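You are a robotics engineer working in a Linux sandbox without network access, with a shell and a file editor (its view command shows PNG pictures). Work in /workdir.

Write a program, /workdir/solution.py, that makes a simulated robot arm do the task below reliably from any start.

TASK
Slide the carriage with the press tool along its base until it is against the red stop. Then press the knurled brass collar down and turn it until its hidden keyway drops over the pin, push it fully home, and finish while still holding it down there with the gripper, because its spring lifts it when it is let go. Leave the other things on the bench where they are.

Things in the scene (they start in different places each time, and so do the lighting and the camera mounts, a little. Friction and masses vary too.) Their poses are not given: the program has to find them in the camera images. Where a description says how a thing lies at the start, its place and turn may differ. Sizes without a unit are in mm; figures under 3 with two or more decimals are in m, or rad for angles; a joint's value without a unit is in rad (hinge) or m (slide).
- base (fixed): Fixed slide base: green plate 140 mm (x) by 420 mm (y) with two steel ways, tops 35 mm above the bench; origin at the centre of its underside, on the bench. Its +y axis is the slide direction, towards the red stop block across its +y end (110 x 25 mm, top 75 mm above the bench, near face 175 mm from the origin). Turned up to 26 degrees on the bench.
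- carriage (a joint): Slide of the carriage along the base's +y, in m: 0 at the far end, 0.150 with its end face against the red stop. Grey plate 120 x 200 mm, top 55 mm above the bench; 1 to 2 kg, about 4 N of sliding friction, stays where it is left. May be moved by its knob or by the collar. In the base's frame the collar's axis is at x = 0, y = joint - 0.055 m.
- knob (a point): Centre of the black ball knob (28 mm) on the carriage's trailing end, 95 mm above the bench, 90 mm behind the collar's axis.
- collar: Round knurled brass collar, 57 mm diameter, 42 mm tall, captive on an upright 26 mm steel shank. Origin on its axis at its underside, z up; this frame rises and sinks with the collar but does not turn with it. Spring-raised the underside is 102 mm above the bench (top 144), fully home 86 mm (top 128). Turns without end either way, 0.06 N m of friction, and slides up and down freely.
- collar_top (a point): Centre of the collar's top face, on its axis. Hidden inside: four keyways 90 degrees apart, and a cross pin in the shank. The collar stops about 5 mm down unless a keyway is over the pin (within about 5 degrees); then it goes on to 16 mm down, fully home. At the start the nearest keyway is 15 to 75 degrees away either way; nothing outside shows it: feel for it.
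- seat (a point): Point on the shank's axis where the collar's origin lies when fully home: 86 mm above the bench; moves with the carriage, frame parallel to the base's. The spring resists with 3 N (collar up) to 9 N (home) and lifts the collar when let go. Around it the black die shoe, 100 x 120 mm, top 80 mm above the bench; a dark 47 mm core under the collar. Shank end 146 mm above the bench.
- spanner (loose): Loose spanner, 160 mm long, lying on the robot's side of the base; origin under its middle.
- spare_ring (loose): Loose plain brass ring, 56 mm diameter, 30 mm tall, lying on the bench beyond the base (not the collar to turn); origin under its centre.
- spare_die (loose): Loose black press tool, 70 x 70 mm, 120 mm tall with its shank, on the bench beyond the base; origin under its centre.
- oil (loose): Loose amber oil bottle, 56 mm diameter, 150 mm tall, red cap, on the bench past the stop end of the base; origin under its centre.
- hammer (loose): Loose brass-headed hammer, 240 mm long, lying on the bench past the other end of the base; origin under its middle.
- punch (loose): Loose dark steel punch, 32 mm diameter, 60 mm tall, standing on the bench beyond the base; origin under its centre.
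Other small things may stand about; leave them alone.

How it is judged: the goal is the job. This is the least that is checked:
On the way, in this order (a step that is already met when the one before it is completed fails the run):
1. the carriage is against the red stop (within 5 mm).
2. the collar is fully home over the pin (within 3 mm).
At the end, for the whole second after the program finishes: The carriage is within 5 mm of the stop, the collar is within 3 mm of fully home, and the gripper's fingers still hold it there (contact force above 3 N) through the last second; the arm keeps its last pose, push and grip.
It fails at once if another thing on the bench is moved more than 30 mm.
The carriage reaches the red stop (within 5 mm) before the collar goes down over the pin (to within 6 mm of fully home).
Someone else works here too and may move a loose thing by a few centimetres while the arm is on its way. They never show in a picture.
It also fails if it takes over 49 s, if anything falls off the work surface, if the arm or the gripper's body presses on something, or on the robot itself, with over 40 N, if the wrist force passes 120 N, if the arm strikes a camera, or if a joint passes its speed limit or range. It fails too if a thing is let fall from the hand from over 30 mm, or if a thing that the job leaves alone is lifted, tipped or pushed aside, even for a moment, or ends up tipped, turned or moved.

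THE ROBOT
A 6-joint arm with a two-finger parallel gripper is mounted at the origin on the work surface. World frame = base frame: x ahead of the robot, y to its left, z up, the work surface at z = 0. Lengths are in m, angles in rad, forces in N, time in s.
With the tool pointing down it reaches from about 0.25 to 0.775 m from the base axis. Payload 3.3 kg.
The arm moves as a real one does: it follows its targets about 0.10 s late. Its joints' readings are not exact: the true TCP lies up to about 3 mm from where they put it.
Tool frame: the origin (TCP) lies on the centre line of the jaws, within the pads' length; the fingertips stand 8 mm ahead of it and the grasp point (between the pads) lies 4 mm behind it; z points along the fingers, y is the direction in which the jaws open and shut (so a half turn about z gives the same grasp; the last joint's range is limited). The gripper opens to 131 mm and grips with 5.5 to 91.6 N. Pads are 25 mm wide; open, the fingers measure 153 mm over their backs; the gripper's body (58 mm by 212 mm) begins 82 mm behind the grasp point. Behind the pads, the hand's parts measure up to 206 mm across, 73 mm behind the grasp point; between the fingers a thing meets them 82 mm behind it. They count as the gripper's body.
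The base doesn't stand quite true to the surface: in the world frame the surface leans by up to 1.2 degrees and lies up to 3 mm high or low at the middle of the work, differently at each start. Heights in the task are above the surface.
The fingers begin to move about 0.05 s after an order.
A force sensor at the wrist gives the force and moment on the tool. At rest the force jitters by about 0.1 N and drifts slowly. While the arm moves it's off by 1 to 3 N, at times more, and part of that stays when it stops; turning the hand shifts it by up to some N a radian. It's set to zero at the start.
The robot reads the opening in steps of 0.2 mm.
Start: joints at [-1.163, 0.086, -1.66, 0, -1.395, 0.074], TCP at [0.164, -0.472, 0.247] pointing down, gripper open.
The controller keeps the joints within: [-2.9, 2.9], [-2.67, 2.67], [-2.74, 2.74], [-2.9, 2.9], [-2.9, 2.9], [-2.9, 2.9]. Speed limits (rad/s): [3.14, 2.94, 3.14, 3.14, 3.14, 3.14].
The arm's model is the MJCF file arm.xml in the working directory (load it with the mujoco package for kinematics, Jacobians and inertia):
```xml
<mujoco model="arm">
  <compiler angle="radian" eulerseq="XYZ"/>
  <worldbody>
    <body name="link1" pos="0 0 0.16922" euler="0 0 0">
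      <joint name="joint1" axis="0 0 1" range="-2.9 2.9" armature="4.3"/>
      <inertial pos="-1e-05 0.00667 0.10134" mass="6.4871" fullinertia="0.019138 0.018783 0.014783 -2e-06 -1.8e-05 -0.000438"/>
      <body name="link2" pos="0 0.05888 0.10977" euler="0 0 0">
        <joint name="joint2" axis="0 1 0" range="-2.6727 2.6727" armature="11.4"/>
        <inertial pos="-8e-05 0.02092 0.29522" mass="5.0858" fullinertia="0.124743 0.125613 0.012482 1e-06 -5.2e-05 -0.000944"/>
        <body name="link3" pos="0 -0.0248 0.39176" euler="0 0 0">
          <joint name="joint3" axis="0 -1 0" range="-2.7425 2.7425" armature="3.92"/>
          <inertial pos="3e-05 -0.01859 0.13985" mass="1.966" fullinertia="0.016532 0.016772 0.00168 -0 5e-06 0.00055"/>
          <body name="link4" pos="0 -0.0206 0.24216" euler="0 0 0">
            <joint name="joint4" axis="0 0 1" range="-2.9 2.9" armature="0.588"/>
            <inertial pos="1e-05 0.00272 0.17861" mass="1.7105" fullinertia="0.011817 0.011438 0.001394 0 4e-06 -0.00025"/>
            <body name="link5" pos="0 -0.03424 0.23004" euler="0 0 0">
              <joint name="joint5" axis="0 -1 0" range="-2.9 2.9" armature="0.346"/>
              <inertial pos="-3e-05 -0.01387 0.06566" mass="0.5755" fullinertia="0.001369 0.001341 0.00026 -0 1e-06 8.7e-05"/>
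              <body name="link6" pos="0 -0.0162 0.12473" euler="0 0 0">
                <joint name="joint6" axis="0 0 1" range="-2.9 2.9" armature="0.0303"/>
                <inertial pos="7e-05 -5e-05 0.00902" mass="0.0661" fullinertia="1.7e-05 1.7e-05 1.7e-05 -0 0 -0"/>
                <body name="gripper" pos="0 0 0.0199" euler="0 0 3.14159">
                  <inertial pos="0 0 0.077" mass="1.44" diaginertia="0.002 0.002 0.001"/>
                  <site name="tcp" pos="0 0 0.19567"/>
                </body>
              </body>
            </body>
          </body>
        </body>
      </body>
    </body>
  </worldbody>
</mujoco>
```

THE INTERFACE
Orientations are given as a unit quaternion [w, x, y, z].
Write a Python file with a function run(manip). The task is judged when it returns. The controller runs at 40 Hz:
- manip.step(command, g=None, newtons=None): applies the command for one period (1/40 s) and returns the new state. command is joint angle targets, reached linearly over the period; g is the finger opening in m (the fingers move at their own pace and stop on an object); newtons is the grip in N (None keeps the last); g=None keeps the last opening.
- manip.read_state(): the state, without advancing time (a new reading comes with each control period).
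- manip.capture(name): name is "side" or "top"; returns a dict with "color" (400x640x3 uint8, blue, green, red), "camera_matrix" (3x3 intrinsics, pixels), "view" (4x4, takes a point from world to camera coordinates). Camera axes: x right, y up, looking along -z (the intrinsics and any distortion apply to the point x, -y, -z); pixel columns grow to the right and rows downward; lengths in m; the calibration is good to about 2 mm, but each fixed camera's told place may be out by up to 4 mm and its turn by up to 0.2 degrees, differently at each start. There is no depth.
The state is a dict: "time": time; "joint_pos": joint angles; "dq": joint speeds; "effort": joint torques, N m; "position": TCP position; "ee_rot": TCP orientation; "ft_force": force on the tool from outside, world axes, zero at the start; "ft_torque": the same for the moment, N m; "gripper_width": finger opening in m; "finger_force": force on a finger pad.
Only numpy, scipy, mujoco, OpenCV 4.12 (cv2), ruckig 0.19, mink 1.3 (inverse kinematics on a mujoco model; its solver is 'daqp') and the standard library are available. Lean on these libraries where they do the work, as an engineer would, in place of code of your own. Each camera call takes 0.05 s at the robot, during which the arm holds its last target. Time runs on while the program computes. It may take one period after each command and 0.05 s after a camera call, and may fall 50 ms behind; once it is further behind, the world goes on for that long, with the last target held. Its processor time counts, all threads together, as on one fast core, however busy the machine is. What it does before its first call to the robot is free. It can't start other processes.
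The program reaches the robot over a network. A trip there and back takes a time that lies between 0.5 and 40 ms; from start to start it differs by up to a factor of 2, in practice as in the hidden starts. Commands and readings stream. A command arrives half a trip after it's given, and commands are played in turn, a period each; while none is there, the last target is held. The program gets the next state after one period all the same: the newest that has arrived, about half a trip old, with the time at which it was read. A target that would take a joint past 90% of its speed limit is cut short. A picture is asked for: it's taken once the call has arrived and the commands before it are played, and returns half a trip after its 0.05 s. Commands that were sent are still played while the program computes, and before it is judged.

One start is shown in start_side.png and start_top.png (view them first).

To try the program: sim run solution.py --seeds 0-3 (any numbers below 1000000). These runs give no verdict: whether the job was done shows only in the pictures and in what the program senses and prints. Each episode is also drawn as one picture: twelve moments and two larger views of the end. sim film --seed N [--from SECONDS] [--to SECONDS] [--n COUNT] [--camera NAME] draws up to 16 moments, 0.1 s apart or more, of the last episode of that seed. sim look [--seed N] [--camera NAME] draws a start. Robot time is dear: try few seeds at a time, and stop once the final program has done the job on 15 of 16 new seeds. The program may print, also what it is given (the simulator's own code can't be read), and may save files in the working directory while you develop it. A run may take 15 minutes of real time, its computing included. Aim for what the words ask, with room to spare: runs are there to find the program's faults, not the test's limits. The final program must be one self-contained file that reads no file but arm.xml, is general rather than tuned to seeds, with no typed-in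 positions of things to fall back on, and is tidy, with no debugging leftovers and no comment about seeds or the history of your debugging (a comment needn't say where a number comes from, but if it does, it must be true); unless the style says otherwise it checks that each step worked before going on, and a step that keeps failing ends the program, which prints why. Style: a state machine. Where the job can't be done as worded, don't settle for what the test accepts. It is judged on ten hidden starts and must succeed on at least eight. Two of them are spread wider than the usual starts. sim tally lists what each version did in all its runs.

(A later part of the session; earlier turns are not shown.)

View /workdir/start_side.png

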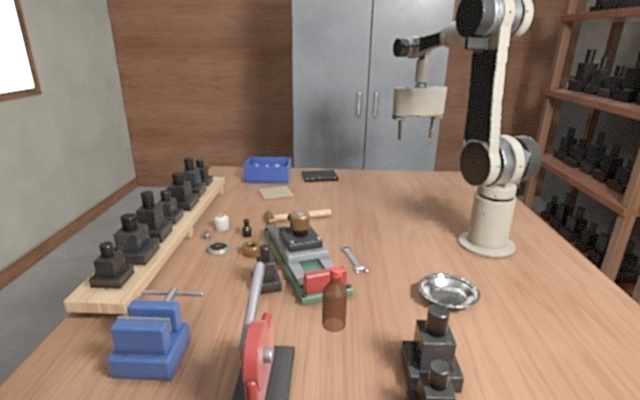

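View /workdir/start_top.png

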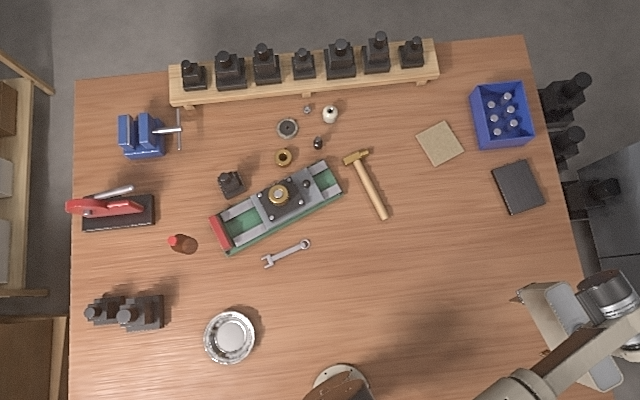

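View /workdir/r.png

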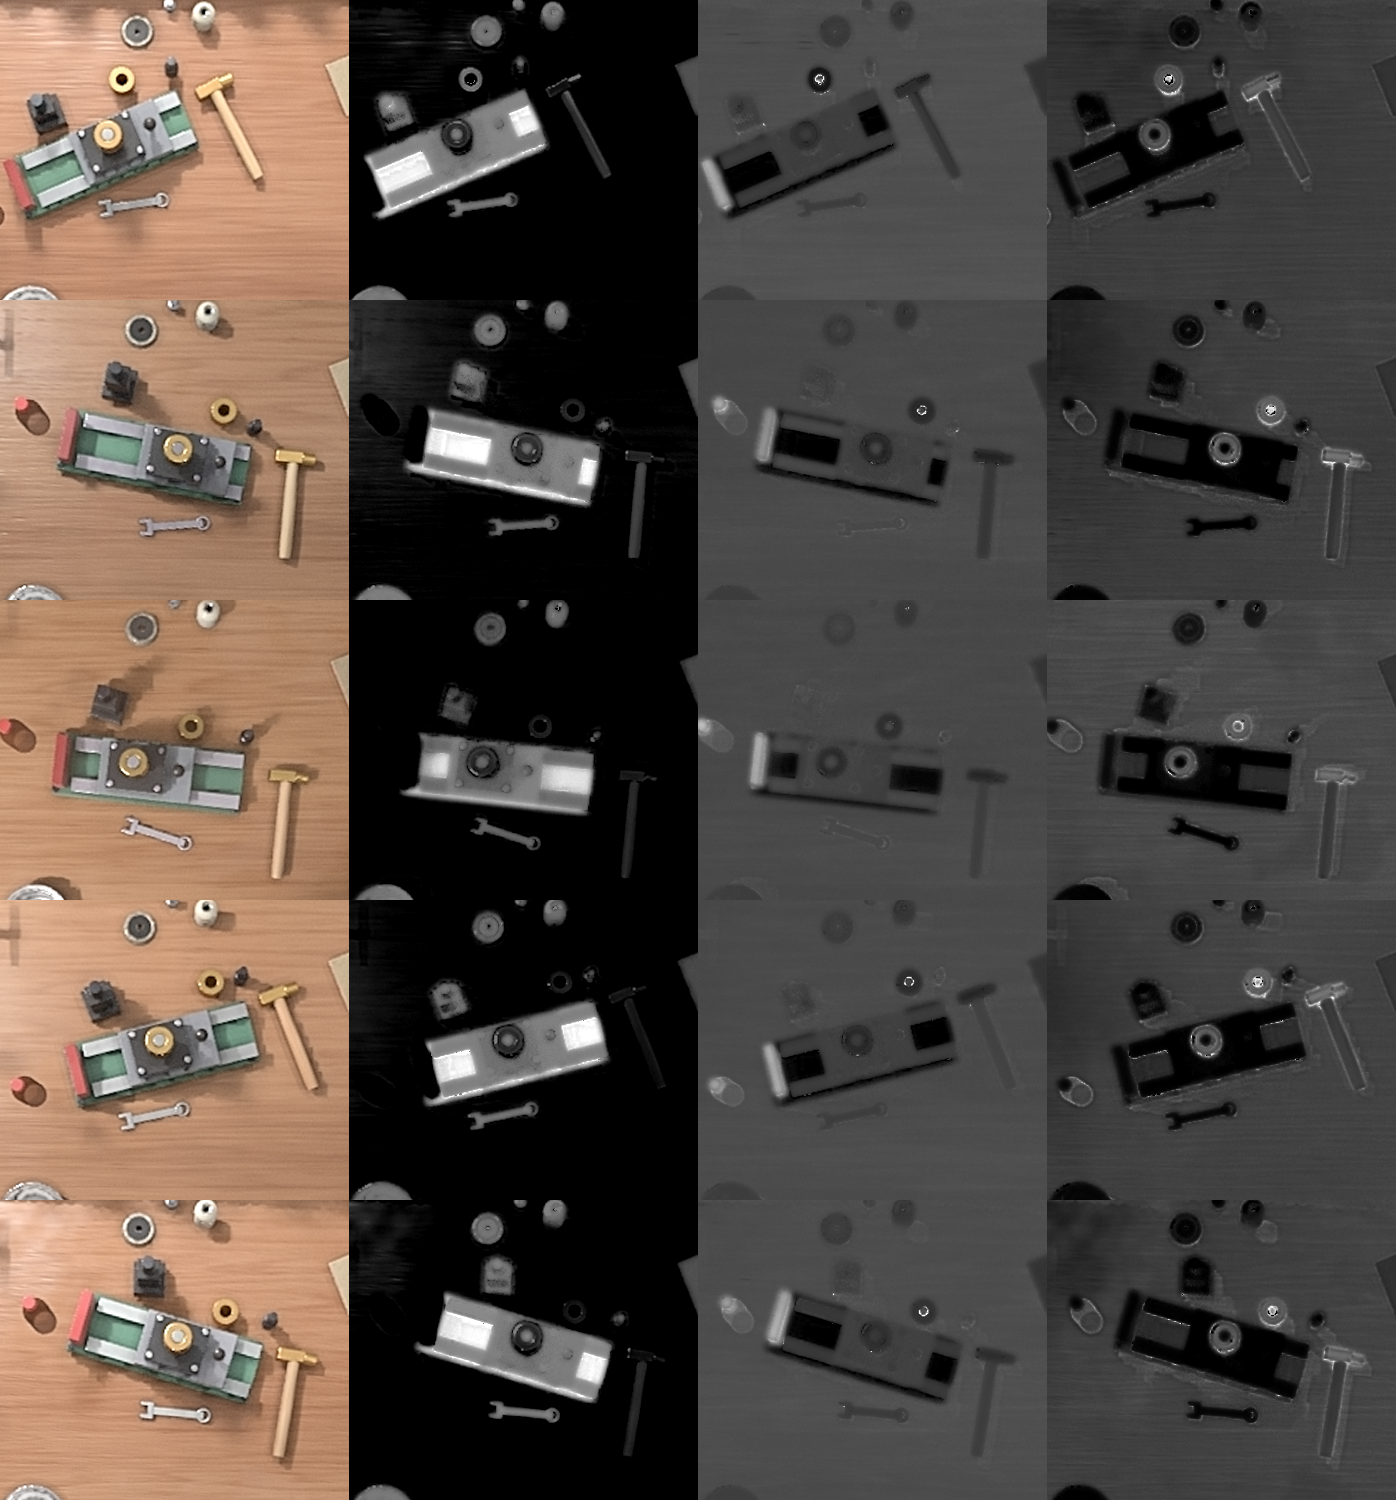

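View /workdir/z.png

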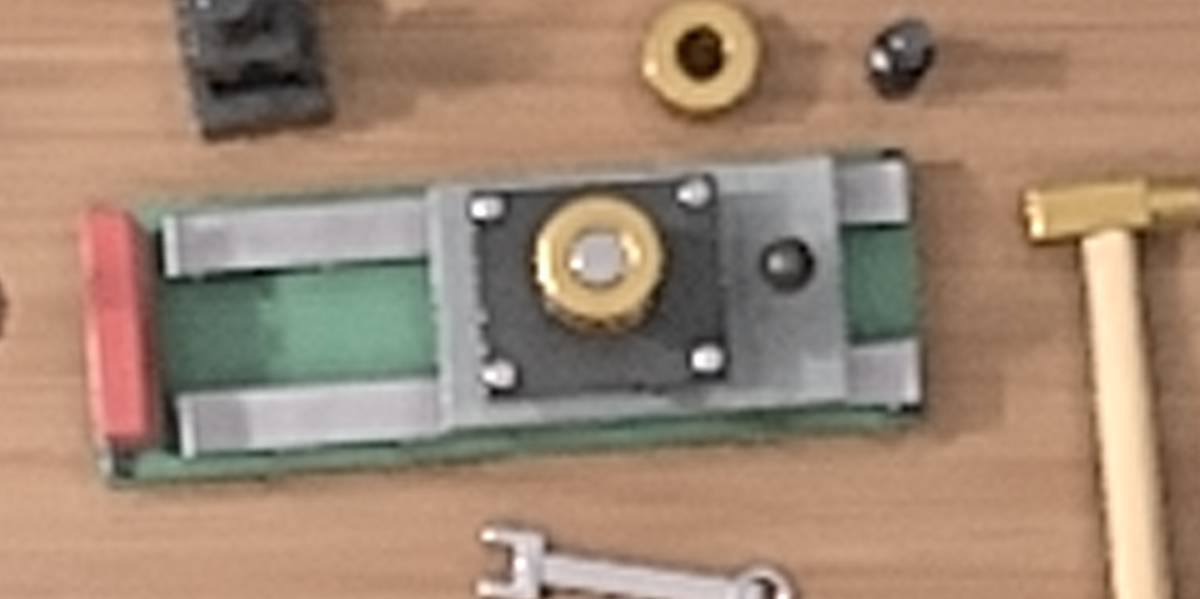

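```bash
cd /workdir; cat > percept.py <<'E'
from dataclasses import dataclass
import cv2
import numpy as np

# The fixture (m); heights are above the bench.
COLLAR_DIAMETER = 0.057
SHANK_DIAMETER = 0.026
COLLAR_TOP = 0.144
STOP_LENGTH = 0.110
STOP_MID_HEIGHT = 0.050
WAYS_TOP = 0.035
STROKE = 0.150
COLLAR_TO_STOP = 0.0925     # collar axis to the stop's middle, carriage against the stop
PIN_DEPTH = 0.005
HOME_DEPTH = 0.016


class StepFailed(Exception):
    """A step's own check did not pass."""


def heading(angle):
    """Horizontal unit vector at an angle from the world's x axis."""
    return np.array([np.cos(angle), np.sin(angle), 0.0])


# ---------------------------------------------------------------- vision

class Plan:
    """A picture redrawn as a scale map of a horizontal plane; columns run along `angle`."""
    CELL = 0.002

    def __init__(self, shot, height, centre, size, angle=0.0):
        cols, rows = (round(side / self.CELL) for side in size)
        u, v = heading(angle) * self.CELL, heading(angle + np.pi / 2) * self.CELL
        corner = np.array([centre[0], centre[1], height]) - u * cols / 2 - v * rows / 2
        self.to_world = np.column_stack([u, v, corner])
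        project = shot["camera_matrix"] @ np.diag([1.0, -1.0, -1.0]) @ shot["view"][:3]
        self.image = cv2.warpPerspective(
            shot["color"], project @ np.vstack([self.to_world, [0, 0, 1]]), (cols, rows),
            flags=cv2.INTER_LINEAR | cv2.WARP_INVERSE_MAP).astype(np.float32)

    def point(self, col, row):
        return self.to_world @ [col, row, 1.0]

    def tint(self, blue, green, red):
        """A weighted sum of the colour channels, as a share of the brightness."""
        return self.image @ np.float32([blue, green, red]) / (self.image.sum(axis=2) + 30)


@dataclass
class Fixture:
    collar: np.ndarray      # centre of the collar's top face
    angle: float            # heading of the slide, towards the stop
    travel: float           # what is left of the stroke


def find_base(shot):
    """Middle of the largest group of green patches within the arm's reach."""
    plan = Plan(shot, WAYS_TOP, (0.5, 0.0), (0.9, 1.4))
    green = (plan.tint(0, 1, -1) > 0.02) & (plan.tint(-1, 1, 0) > 0.015)
    green = cv2.morphologyEx(green.astype(np.uint8), cv2.MORPH_OPEN, np.ones((5, 5), np.uint8))
    if green.sum() * Plan.CELL ** 2 < 0.002:
        raise StepFailed("no green base in the picture")
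    span = round(0.45 / Plan.CELL)
    density = cv2.blur(green.astype(np.float32), (span, span), borderType=cv2.BORDER_CONSTANT)
    rows, cols = np.nonzero(density > 0.9 * density.max())
    return plan.point(cols.mean(), rows.mean())


def find_stops(shot, base):
    """Red bars of the stop's size near the base, as (centre, unit normal)."""
    plan = Plan(shot, STOP_MID_HEIGHT, base, (0.7, 0.8))
    redness = cv2.GaussianBlur(plan.tint(1, -2, 1), (0, 0), 1.0)
    red = (redness > np.median(redness) + 0.10).astype(np.uint8)
    stops = []
    for contour in cv2.findContours(red, cv2.RETR_EXTERNAL, cv2.CHAIN_APPROX_SIMPLE)[0]:
        centre, (a, b), degrees = cv2.minAreaRect(contour)
        length, width = max(a, b) * Plan.CELL, min(a, b) * Plan.CELL
        if abs(length - STOP_LENGTH) < 0.035 and 0.012 < width < 0.055:
            stops.append((plan.point(*centre), heading(np.radians(degrees + (90 if a > b else 0)))))
    return stops


def find_collars(shot, base):
    """Brass rings with a grey centre and grey or black all round, as (score, centre), best first."""
    plan = Plan(shot, COLLAR_TOP, base, (0.6, 0.7))
    yellow = np.clip(plan.tint(-1, 1, 0), 0.0, 0.15)
    outer, inner = COLLAR_DIAMETER / 2, SHANK_DIAMETER / 2
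    half = round(1.6 * outer / Plan.CELL)
    radius = np.hypot(*np.mgrid[-half:half + 1, -half:half + 1]) * Plan.CELL
    ring = ((radius > inner) & (radius < outer)).astype(np.float32)
    score = cv2.matchTemplate(yellow, cv2.GaussianBlur(ring, (0, 0), 1.0), cv2.TM_CCOEFF_NORMED)
    peaks = (score > 0.5) & (score == cv2.dilate(score, np.ones((15, 15), np.uint8)))
    found = [(score[row, col], plan.point(col + half, row + half)) for row, col in np.argwhere(peaks)]
    return sorted(found, key=lambda item: -item[0])


def refine_heading(shot, stop, angle):
    """The heading near `angle` along which the base's long edges line up best."""
    def sharpness(trial):
        plan = Plan(shot, WAYS_TOP, stop - 0.2 * heading(angle), (0.38, 0.17), trial)
        return np.square(np.diff(plan.image.mean(axis=1), axis=0)).sum()
    return max(angle + np.radians(np.arange(-6, 6.1, 0.25)), key=sharpness)


def find_fixture(shot):
    """The best collar that stands squarely in front of a stop, within the carriage's stroke."""
    base = find_base(shot)
    stops = find_stops(shot, base)
    for _, collar in find_collars(shot, base):
        for stop, normal in stops:
            line = (stop - collar) * [1, 1, 0]
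            distance = np.linalg.norm(line)
            travel = distance - COLLAR_TO_STOP
            if -0.015 < travel < STROKE + 0.015 and abs(line @ normal) > 0.96 * distance:
                return Fixture(collar, refine_heading(shot, stop, np.arctan2(line[1], line[0])), travel)
    raise StepFailed("no collar in line with a red stop in the picture")
E
cat > tp.py <<'E'
import pickle,glob,time,sys
from percept import *
ims=[]
for i in range(len(glob.glob('data/g*.pkl'))):
    d=pickle.load(open(f'data/g{i}.pkl','rb'))
    s=d['top'][0]; t=time.process_time(); f=find_fixture(s); t=time.process_time()-t
    b=find_base(s); st=find_stops(s,b); c=find_collars(s,b); l=st[0][0]-f.collar
    f2=find_fixture(d['top'][1])
    print(i,f.collar.round(3),(f2.collar-f.collar).round(3),round(np.degrees(f.angle),1),round(np.degrees(np.arctan2(l[1],l[0])-f.angle),1),round(f.travel,3),len(st),[round(float(x[0]),2) for x in c],round(t,3))
    p=Plan(s,.144,f.collar,(.56,.2),f.angle); im=cv2.resize(p.image.astype('u1'),None,fx=2,fy=2)
    cv2.circle(im,(280,100),28,(255,0,0));cv2.line(im,(0,100),(560,100),(255,255,0)); ims.append(im)
cv2.imwrite('r.png',np.vstack([np.hstack(ims[r*2:r*2+2]) for r in range(len(ims)//2)]))
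E
python tp.py
```

View /workdir/r.png

```text
0 [0.577 0.133 0.144] [ 0. -0.  0.] 113.1 -1.8 0.131 1 [0.76, 0.67, 0.57, 0.51, 0.51] 0.112
1 [0.47  0.014 0.144] [-0.    -0.001  0.   ] 65.0 -1.8 0.092 1 [0.77, 0.59, 0.56] 0.07
2 [0.562 0.035 0.144] [-0. -0.  0.] 68.8 -2.2 0.11 1 [0.71, 0.58, 0.55, 0.52] 0.081
3 [ 0.549 -0.006  0.144] [ 0.    -0.001  0.   ] 78.5 -1.2 0.152 1 [0.76, 0.65, 0.61, 0.54] 0.08
4 [ 0.544 -0.     0.144] [ 0.    -0.001  0.   ] 94.4 -2.0 0.145 1 [0.79, 0.62, 0.57, 0.54, 0.51] 0.063
5 [0.674 0.014 0.144] [-0.  0.  0.] 68.4 -1.5 0.105 1 [0.64, 0.63, 0.55, 0.53] 0.076
6 [0.526 0.082 0.144] [-0.  0.  0.] 83.8 -1.5 0.077 1 [0.79, 0.63, 0.6] 0.075
7 [0.436 0.068 0.144] [0. 0. 0.] 104.7 -0.8 0.083 1 [0.83, 0.58, 0.57, 0.56] 0.073
8 [0.466 0.012 0.144] [ 0. -0.  0.] 75.9 -1.8 0.134 1 [0.8, 0.61, 0.57, 0.55] 0.085
9 [0.565 0.03  0.144] [-0. -0.  0.] 104.3 -2.2 0.094 1 [0.75, 0.61, 0.6, 0.56] 0.074
10 [ 0.66  -0.051  0.144] [0. 0. 0.] 71.8 -1.5 0.114 1 [0.64, 0.59, 0.58, 0.53] 0.078
11 [ 0.572 -0.005  0.144] [ 0.001 -0.001  0.   ] 73.2 -2.2 0.126 1 [0.75, 0.61, 0.55, 0.53] 0.08
12 [ 0.581 -0.108  0.144] [-0.001  0.001  0.   ] 65.9 -1.5 0.142 1 [0.65, 0.56, 0.51, 0.51] 0.074
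13 [0.612 0.036 0.144] [-0.  0.  0.] 77.5 -2.0 0.147 1 [0.73, 0.63, 0.6, 0.52] 0.08
```

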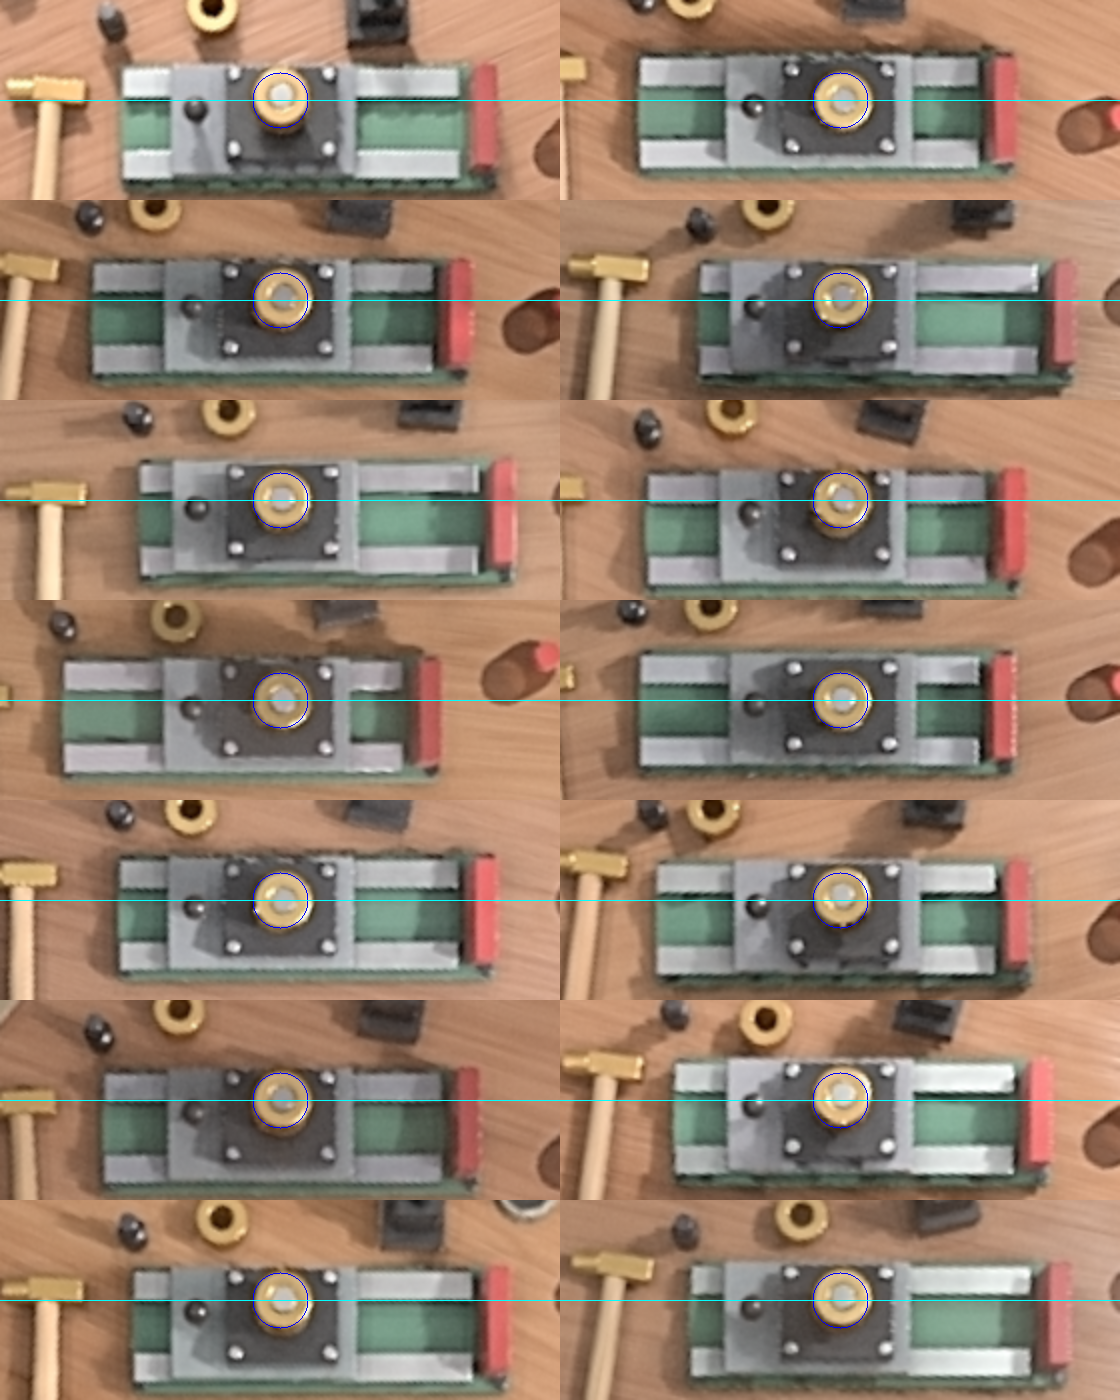

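```bash
cd /workdir; python - <<'E'
s=open('percept.py').read()
s=s.replace("yellow = np.clip(plan.tint(-1, 1, 0), 0.0, 0.15)","yellow = np.maximum(plan.image[..., 1] - plan.image[..., 0], 0.0)")
open('percept.py','w').write(s)
E
python tp.py
cat > ctl.py <<'E'

import mink, mujoco, ruckig, pickle
DT = 1/40
class Arm:
    def __init__(self, manip, model):
        self.manip = manip
        self.config = mink.Configuration(model)
        self.task = mink.FrameTask("tcp", "site", position_cost=1.0, orientation_cost=1.0)
        self.state = manip.read_state()
        self.q = np.array(self.state["joint_pos"])
        self.log=[]; self.tag=''; self.position=np.zeros(3); self.yaw=0
    def solve(self, position, yaw, q, iterations=2):
        rot = mink.SO3.from_z_radians(yaw) @ mink.SO3.from_x_radians(np.pi)
        self.task.set_target(mink.SE3.from_rotation_and_translation(rot, position))
        self.config.update(q)
        for _ in range(iterations):
            v = mink.solve_ik(self.config, [self.task], 1.0, "daqp", damping=1e-6 if iterations<5 else 1e-2)
            self.config.integrate_inplace(v, 1.0)
        return self.config.q
    def send(self,q,g=None,n=None):
        self.q=q; self.state=self.manip.step(q,g,n); self.log.append(dict(self.state,tag=self.tag,cmd=self.position.copy(),yaw=self.yaw,q=q))
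    def go(self,p,yaw,g=None,n=None):
        self.position=np.array(p); self.yaw=yaw; self.send(self.solve(p,yaw,self.q),g,n)
    def line(self,p,yaw,T,g=None,n=None):
        p0,y0=self.position.copy(),self.yaw
        for s in np.linspace(0,1,int(T/DT)+1)[1:]:
            s=s*s*(3-2*s); self.go(p0+(p-p0)*s,y0+(yaw-y0)*s,g,n)
    def wait(self,T,g=None,n=None):
        for _ in range(int(T/DT)): self.send(self.q,g,n)
import os
def run(manip):
    model=mujoco.MjModel.from_xml_path('arm.xml')
    a=Arm(manip,model)
    f=find_fixture(manip.capture('top')); print(f)
    u=heading(f.angle); v=heading(f.angle+np.pi/2); Z=np.array([0,0,1.])
    p=f.collar+.08*Z
    q0=a.q.copy(); q=q0.copy(); q[0]=np.arctan2(p[1],p[0]); q[5]=q[0]-f.angle
    q=a.solve(p,f.angle,q,30); print(q)
    a.position=p;a.yaw=f.angle
    for s in np.linspace(0,1,100): a.send(q0+(q-q0)*s*s*(3-2*s),.09)
    a.line(f.collar-.02*Z,f.angle,1.2); a.wait(.5)
    F0=a.state['ft_force'].copy()
    a.tag='close'
    for g in np.arange(.09,.045,-.001): a.send(a.q,g,8)
    a.wait(.5)
    a.tag='centre'
    for i in range(80):
        F=a.state['ft_force']-F0
        a.go(a.position+v*(F@v)*.0002*DT,a.yaw)
    a.tag='grip'; a.wait(.7,.045,50)
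    p=a.position.copy()
    a.tag='lat'
    for d in (.0005,-.0005,0):
        a.line(p+v*d,a.yaw,.1); a.wait(.6)
    a.tag='down'
    for i in range(200):
        a.go(a.position-Z*.004*DT,a.yaw)
        if (a.state['ft_force']-F0)[2]>16: break
    a.wait(1)
    a.tag='up'; a.line(p-.002*Z,a.yaw,1)
    a.tag='slide'; a.line(a.position+u*.02,a.yaw,1.5); a.wait(.5)
    pickle.dump((f.angle,a.log),open('log.pkl','wb'))
E
cat percept.py ctl.py > exp.py; sim run exp.py --seeds 0
cat > pl.py <<'E'
import pickle,numpy as np,sys,cv2
ang,L=pickle.load(open(sys.argv[1],'rb'))
R=np.array([[np.cos(ang),np.sin(ang),0],[-np.sin(ang),np.cos(ang),0],[0,0,1]])
L=[l for l in L if l['time']>float(sys.argv[2]) and l['time']<(float(sys.argv[3]) if len(sys.argv)>3 else 99)]
t=np.array([l['time'] for l in L]); G=lambda k:np.array([l[k] for l in L])
P=G('position')@R.T*1e3; C=G('cmd')@R.T*1e3; P0=P[len(P)//4].copy()
pan={'F':G('ft_force')@R.T,'M':G('ft_torque')@R.T,'u':np.c_[P[:,0],C[:,0]]-P0[0],'v':np.c_[P[:,1],C[:,1]]-P0[1],'z':np.c_[P[:,2],C[:,2]],'w,ff':np.c_[G('gripper_width')*1e3,G('finger_force')],'q6':np.degrees(np.c_[G('joint_pos')[:,5],G('q')[:,5]])}
W,H=1500,190; out=[]
for n,Y in pan.items():
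    im=np.full((H,W,3),255,'u1'); lo,hi=Y.min(),Y.max()+1e-6
    X=((t-t[0])/(t[-1]-t[0])*(W-70)+60).astype(int); fy=lambda y:(H-10-(y-lo)/(hi-lo)*(H-25))
    for y in np.linspace(lo,hi,5): cv2.line(im,(60,int(fy(y))),(W,int(fy(y))),(225,)*3); cv2.putText(im,f'{y:.2f}',(0,int(fy(y))+4),0,.4,0)
    for i in range(1,len(L)):
        if L[i]['tag']!=L[i-1]['tag']: cv2.line(im,(X[i],0),(X[i],H),(180,)*3); cv2.putText(im,f"{L[i]['tag']} {t[i]:.1f}" if n=='F' else '',(X[i],12),0,.4,0)
    for k in range(Y.shape[1]): cv2.polylines(im,[np.c_[X,fy(Y[:,k])].astype(np.int32)],False,[(0,0,255),(0,160,0),(255,0,0)][k],1,cv2.LINE_AA)
    cv2.putText(im,n,(65,30),0,.6,0); out.append(im)
cv2.imwrite('p.png',np.vstack(out))
E
python pl.py log.pkl 3.7
```

View /workdir/p.png

```text
0 [0.581 0.135 0.144] [ 0. -0.  0.] 113.0 -0.5 0.13 1 [0.9, 0.87, 0.53] 0.1
1 [0.472 0.016 0.144] [-0.     0.001  0.   ] 65.1 -1.5 0.09 1 [0.95, 0.8, 0.66] 0.076
2 [0.566 0.037 0.144] [-0. -0.  0.] 68.9 -1.5 0.107 1 [0.89, 0.81, 0.63] 0.087
3 [ 0.553 -0.004  0.144] [ 0.    -0.001  0.   ] 78.6 -0.5 0.149 1 [0.91, 0.88, 0.59] 0.081
4 [0.544 0.002 0.144] [ 0.    -0.001  0.   ] 94.4 -2.0 0.143 1 [0.92, 0.89, 0.63] 0.064
5 [0.676 0.016 0.144] [-0.  0.  0.] 68.5 -1.2 0.103 1 [0.89, 0.81, 0.61] 0.08
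6 [0.526 0.084 0.144] [-0.  0.  0.] 83.8 -1.5 0.075 1 [0.94, 0.63, 0.55, 0.53] 0.061
7 [0.436 0.07  0.144] [0. 0. 0.] 104.6 -0.5 0.081 1 [0.96, 0.84, 0.63, 0.55, 0.51] 0.072
8 [0.466 0.014 0.144] [ 0. -0.  0.] 75.8 -1.8 0.132 1 [0.94, 0.87, 0.67] 0.077
9 [0.569 0.032 0.144] [-0. -0.  0.] 104.1 -0.8 0.093 1 [0.91, 0.81, 0.66] 0.082
10 [ 0.662 -0.049  0.144] [0. 0. 0.] 71.8 -1.2 0.111 1 [0.91, 0.88, 0.63] 0.061
11 [ 0.576 -0.005  0.144] [0.001 0.001 0.   ] 73.2 -1.2 0.125 1 [0.89, 0.69, 0.65] 0.067
12 [ 0.583 -0.106  0.144] [-0.001  0.001  0.   ] 65.9 -1.2 0.139 1 [0.8, 0.77, 0.61] 0.066
13 [0.616 0.036 0.144] [-0.  0.  0.] 77.7 -1.2 0.146 1 [0.9, 0.88, 0.61] 0.068
seed 0: ran (18.22 s)
  peaks (forces smoothed over 0.04 s; joint_speed as a share of its limit): {'wrist_N': 21.93, 'joint_speed': 0.25}
  printed:
    Fixture(collar=array([0.47191106, 0.01610323, 0.144     ]), angle=np.float64(1.135378825248078), travel=np.float64(0.08976749192788877))
    [ 1.12464642e-01  2.72104265e-02 -1.77065930e+00  1.49875129e-11
     -1.34372293e+00 -1.02291153e+00]
seed 0 drawn, picture: /workdir/pics/film_15_0.png
1 run
```

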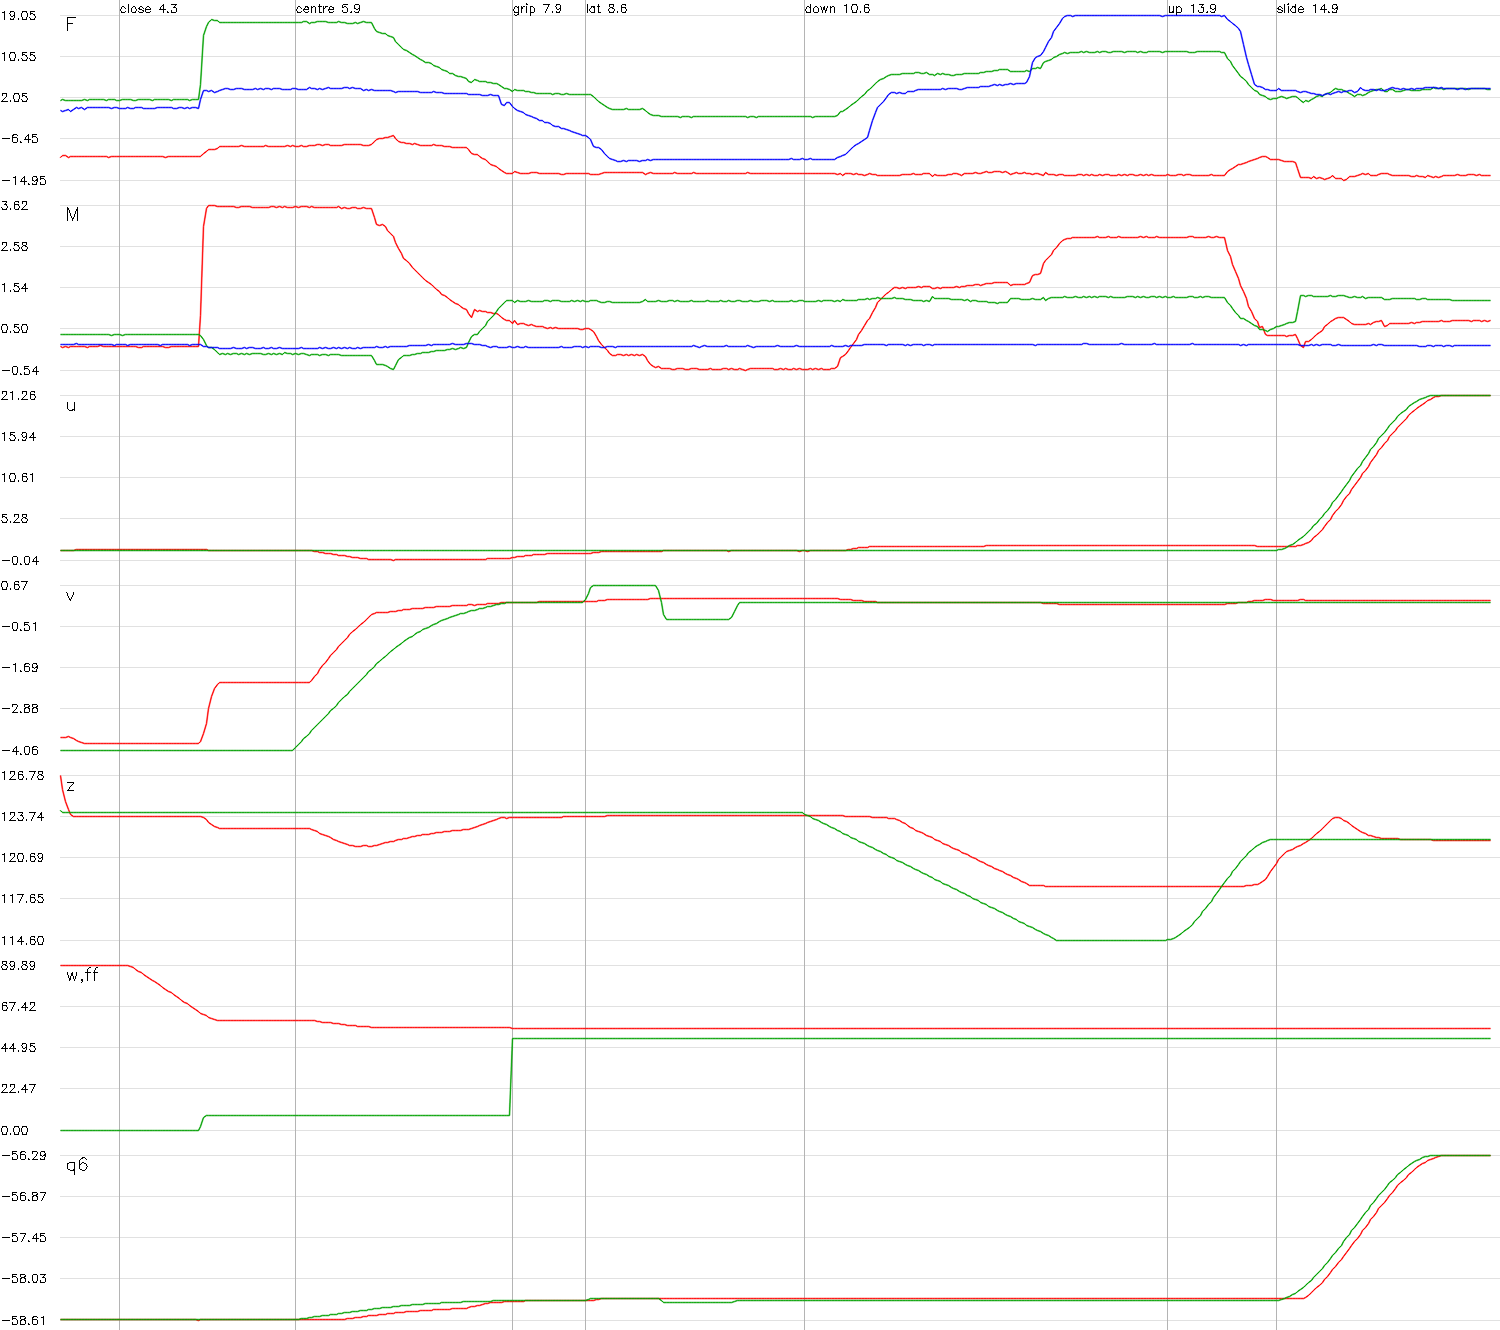

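```bash
cd /workdir; python - <<'E'
s=open('ctl.py').read()
i=s.index("    a.line(f.collar-.02*Z")
s=s[:i]+'''    a.wait(.4); y0=q[0]
    for k in (-2.4,-1.2,0,1.2,2.4,0):
        a.line(p,y0+k,1.2 if k else 1.8); a.wait(.35)
    a.line(p+.1*u,y0,1); a.wait(.35)
    pickle.dump((0.,a.log),open('log%d.pkl'%int(f.collar[0]*1000),'wb'))
'''
s=s.replace("for k in (-2.4,","for k in (-2.4,").replace("1.2 if k else 1.8","max(.9,abs(y0+k-a.yaw)*.7)")
open('exp.py','w').write(open('percept.py').read()+s)
E
sim run exp.py --seeds 0-1 | grep seed; python - <<'E'
import pickle,glob,numpy as np
np.set_printoptions(precision=2,suppress=True,linewidth=150)
for f in glob.glob('/workdir/log[0-9]*.pkl'):
    _,L=pickle.load(open(f,'rb')); print(f)
    for l in L[::10]: print(round(l['time'],2),round(l['joint_pos'][0]-l['joint_pos'][5],2),l['ft_force'],l['ft_torque'])
E
```

```text
seed 0: ran (15.19 s)
seed 1: ran (15.67 s)
seed 0 drawn, picture: /workdir/pics/film_17_0.png
seed 1 drawn, picture: /workdir/pics/film_17_1.png
/workdir/log581.pkl
0.08 -1.24 [-0.05  0.05 -0.06] [-0.   -0.   -0.02]
0.33 -1.21 [-1.47 -0.29  0.64] [-0.01  0.1  -0.  ]
0.58 -1.02 [0.32 2.59 0.66] [-0.04  0.06 -0.  ]
0.83 -0.7 [-0.47  0.79  0.17] [-0.05  0.03  0.02]
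1.08 -0.29 [-0.32  2.79  0.91] [-0.06 -0.    0.05]
1.33 0.18 [2.91 4.16 1.23] [-0.04 -0.04  0.06]
1.58 0.67 [-0.13  7.84 -1.92] [-0.01 -0.05  0.1 ]
1.83 1.12 [-0.82  7.78  2.95] [ 0.04 -0.05  0.09]
2.08 1.52 [-1.17  8.69 -0.01] [ 0.08 -0.04  0.09]
2.33 1.81 [-3.69  6.96  0.5 ] [0.11 0.01 0.08]
2.58 1.96 [-4.27  7.81 -0.22] [0.14 0.03 0.06]
2.83 1.97 [-4.62  6.01 -0.2 ] [0.02 0.01 0.07]
3.08 1.97 [-4.83  5.88 -0.26] [0.02 0.01 0.08]
3.33 1.87 [-4.96  6.14 -0.61] [0.02 0.02 0.08]
3.58 1.62 [-3.67  6.39 -1.05] [0.03 0.01 0.09]
3.83 1.24 [-2.25  6.91 -0.6 ] [0.02 0.   0.1 ]
4.08 0.78 [-0.46  6.44 -0.25] [0.03 0.01 0.1 ]
4.33 0.27 [0.51 4.52 0.94] [0.03 0.   0.09]
4.58 -0.27 [1.95 2.43 0.99] [ 0.01 -0.    0.06]
4.83 -0.79 [1.23 1.51 0.35] [ 0.01 -0.01  0.03]
5.08 -1.27 [-0.71  0.72 -0.05] [-0.   -0.01 -0.01]
5.33 -1.66 [-2.01 -0.93  0.04] [ 0.   -0.01 -0.02]
5.58 -1.95 [-2.03 -0.52 -0.2 ] [-0.02  0.   -0.03]
5.83 -2.09 [-2.8  -0.72 -0.  ] [-0.01 -0.   -0.02]
6.08 -2.11 [-3.16 -0.6   0.07] [-0.02 -0.   -0.03]
6.33 -2.06 [-3.27 -0.54 -0.64] [-0.01  0.01 -0.05]
6.58 -1.72 [-2.14 -0.51  0.62] [-0.01  0.   -0.03]
6.83 -1.24 [-0.37  0.75 -1.9 ] [-0.01 -0.01  0.01]
7.08 -0.94 [0.7  0.74 0.12] [ 0.   -0.01  0.03]
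7.33 -0.91 [ 0.57  0.8  -0.01] [ 0.   -0.    0.01]
7.58 -0.84 [0.7  1.19 0.08] [ 0.01 -0.    0.01]
7.83 -0.47 [0.29 3.35 1.15] [ 0.   -0.02  0.05]
8.08 0.01 [0.79 4.54 0.42] [ 0.02 -0.02  0.08]
8.33 0.27 [0.8  4.74 0.11] [ 0.01 -0.    0.1 ]
8.58 0.29 [0.71 5.09 0.08] [0.01 0.   0.08]
8.83 0.38 [0.92 4.82 0.08] [ 0.03 -0.    0.06]
9.08 0.78 [-0.05  5.48 -0.19] [ 0.03 -0.    0.09]
9.33 1.25 [-2.32  6.41  0.36] [0.03 0.01 0.1 ]
9.58 1.48 [-3.05  7.24  0.58] [0.02 0.   0.07]
9.83 1.49 [-2.9   6.78  0.32] [0.03 0.01 0.09]
10.08 1.61 [-2.23  6.36  0.02] [0.03 0.01 0.08]
10.33 2.03 [-3.76  4.8  -0.14] [0.02 0.03 0.06]
10.58 2.49 [-5.2   4.94 -0.4 ] [0.02 0.03 0.04]
10.83 2.68 [-5.78  3.95  0.18] [0.01 0.03 0.01]
11.08 2.69 [-5.44  3.7   0.18] [0.01 0.02 0.01]
11.33 2.6 [-5.71  4.9   0.25] [0.01 0.02 0.04]
11.58 2.27 [-5.94  5.31  0.05] [0.01 0.01 0.07]
11.83 1.8 [-3.92  5.86  1.55] [0.02 0.02 0.09]
12.08 1.27 [-1.39  7.07 -1.67] [0.02 0.01 0.09]
12.33 0.78 [ 0.56  5.42 -0.15] [ 0.03 -0.    0.09]
12.58 0.42 [0.96 6.2  0.16] [ 0.02 -0.01  0.08]
12.83 0.3 [0.87 5.13 0.03] [ 0.02 -0.    0.08]
13.08 0.29 [0.86 5.18 0.04] [ 0.02 -0.01  0.09]
13.33 0.29 [2.38 4.7  0.03] [-0.04 -0.07  0.09]
13.58 0.29 [-0.07  4.69 -0.11] [ 0.01 -0.02  0.09]
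13.83 0.29 [ 1.63  5.21 -0.89] [0.05 0.   0.1 ]
14.08 0.29 [1.07 5.85 0.15] [0.1  0.02 0.08]
14.33 0.29 [1.03 5.1  0.04] [ 0.03 -0.01  0.09]
/workdir/log471.pkl
0.08 -1.24 [-0.04 -0.09  0.04] [ 0.    0.01 -0.01]
0.33 -1.21 [-1.81 -0.27  0.36] [-0.05  0.11 -0.02]
0.58 -1.07 [-3.74 -0.03 -1.05] [-0.02  0.08  0.01]
0.83 -0.83 [-4.52 -1.25  0.29] [-0.06  0.1   0.  ]
1.08 -0.52 [-4.26  0.58  0.55] [-0.06  0.13  0.02]
1.33 -0.18 [-6.93 -1.83 -0.75] [-0.09  0.17  0.04]
1.58 0.18 [-6.09 -2.48  0.4 ] [-0.13  0.17  0.06]
1.83 0.52 [-6.31 -4.69 -0.05] [-0.17  0.19  0.08]
2.08 0.81 [-6.48 -6.54 -0.33] [-0.2   0.19  0.09]
2.33 1.02 [-5.5  -6.08 -0.2 ] [-0.22  0.18  0.1 ]
2.58 1.13 [-5.63 -7.66 -0.02] [-0.22  0.19  0.11]
2.83 1.14 [-5.39 -8.54 -0.31] [-0.3   0.2   0.09]
3.08 1.13 [-5.12 -8.23 -0.17] [-0.31  0.17  0.1 ]
3.33 1.0 [-5.77 -8.27 -0.57] [-0.29  0.21  0.1 ]
3.58 0.7 [-6.57 -6.42 -0.26] [-0.23  0.21  0.09]
3.83 0.28 [-5.73 -4.32  0.39] [-0.14  0.23  0.08]
4.08 -0.23 [-4.66 -2.76  0.06] [-0.05  0.18  0.04]
4.33 -0.77 [-3.33 -0.08 -0.23] [-0.01  0.1   0.01]
4.58 -1.29 [ 0.44 -0.28 -0.38] [-0.01 -0.01  0.  ]
4.83 -1.74 [ 2.56 -1.23 -0.69] [-0.03 -0.08  0.  ]
5.08 -2.08 [ 3.57 -2.68 -0.93] [-0.1  -0.12 -0.01]
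5.33 -2.26 [ 4.09 -3.3  -0.7 ] [-0.13 -0.14 -0.01]
5.58 -2.29 [ 4.11 -3.61 -0.11] [-0.13 -0.15  0.02]
5.83 -2.25 [ 4.27 -3.6  -0.43] [-0.12 -0.14 -0.01]
6.08 -1.93 [ 3.09 -0.88 -0.6 ] [-0.06 -0.1  -0.02]
6.33 -1.45 [ 0.11 -0.89  0.88] [ 0.   -0.04  0.01]
6.58 -1.12 [-1.26 -0.1  -0.22] [0.01 0.02 0.03]
6.83 -1.09 [-1.11  0.48 -0.13] [0.01 0.03 0.  ]
7.08 -1.03 [-1.2   0.36  0.23] [ 0.    0.03 -0.01]
7.33 -0.68 [-2.7  -0.78 -0.21] [-0.03  0.11  0.02]
7.58 -0.2 [-4.24 -1.68 -0.88] [-0.06  0.17  0.04]
7.83 0.09 [-5.97 -2.84  0.12] [-0.11  0.21  0.05]
8.08 0.11 [-5.89 -3.16  0.  ] [-0.11  0.2   0.04]
8.33 0.19 [-6.21 -4.9   0.74] [-0.13  0.21  0.04]
8.58 0.57 [-6.52 -5.73 -1.13] [-0.21  0.22  0.06]
8.83 1.04 [-6.12 -7.86 -0.91] [-0.29  0.19  0.09]
9.08 1.3 [-5.76 -9.81  0.11] [-0.34  0.19  0.12]
9.33 1.31 [-5.05 -9.33  0.  ] [-0.33  0.18  0.11]
9.58 1.41 [-4.34 -9.66  0.1 ] [-0.33  0.17  0.08]
9.83 1.82 [ -2.38 -10.15   0.2 ] [-0.36  0.08  0.09]
10.08 2.28 [  0.28 -10.02  -0.05] [-0.37 -0.    0.09]
10.33 2.5 [  1.38 -10.58  -0.18] [-0.37 -0.05  0.11]
10.58 2.51 [  1.15 -10.31  -0.04] [-0.36 -0.05  0.08]
10.83 2.43 [  0.43 -10.89  -0.24] [-0.36 -0.02  0.11]
11.08 2.12 [ -1.04 -11.52  -1.14] [-0.39  0.03  0.11]
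11.33 1.65 [ -4.49 -10.63  -0.39] [-0.36  0.13  0.11]
11.58 1.13 [-6.1  -8.07 -0.42] [-0.29  0.18  0.1 ]
11.83 0.63 [-7.23 -6.65 -0.3 ] [-0.21  0.22  0.08]
12.08 0.26 [-5.93 -3.71 -0.25] [-0.14  0.23  0.06]
12.33 0.12 [-6.33 -2.68  0.28] [-0.1   0.22  0.05]
12.58 0.11 [-6.31 -2.87  0.05] [-0.1   0.22  0.05]
12.83 0.11 [-7.32 -3.9   0.48] [-0.18  0.25  0.05]
13.08 0.11 [-5.03 -3.06  0.38] [-0.12  0.22  0.06]
13.33 0.11 [-6.19 -2.9   0.01] [-0.09  0.22  0.06]
13.58 0.11 [-5.77 -2.71 -0.17] [-0.08  0.17  0.05]
13.83 0.11 [-6.1  -3.55 -0.26] [-0.12  0.2   0.06]
```

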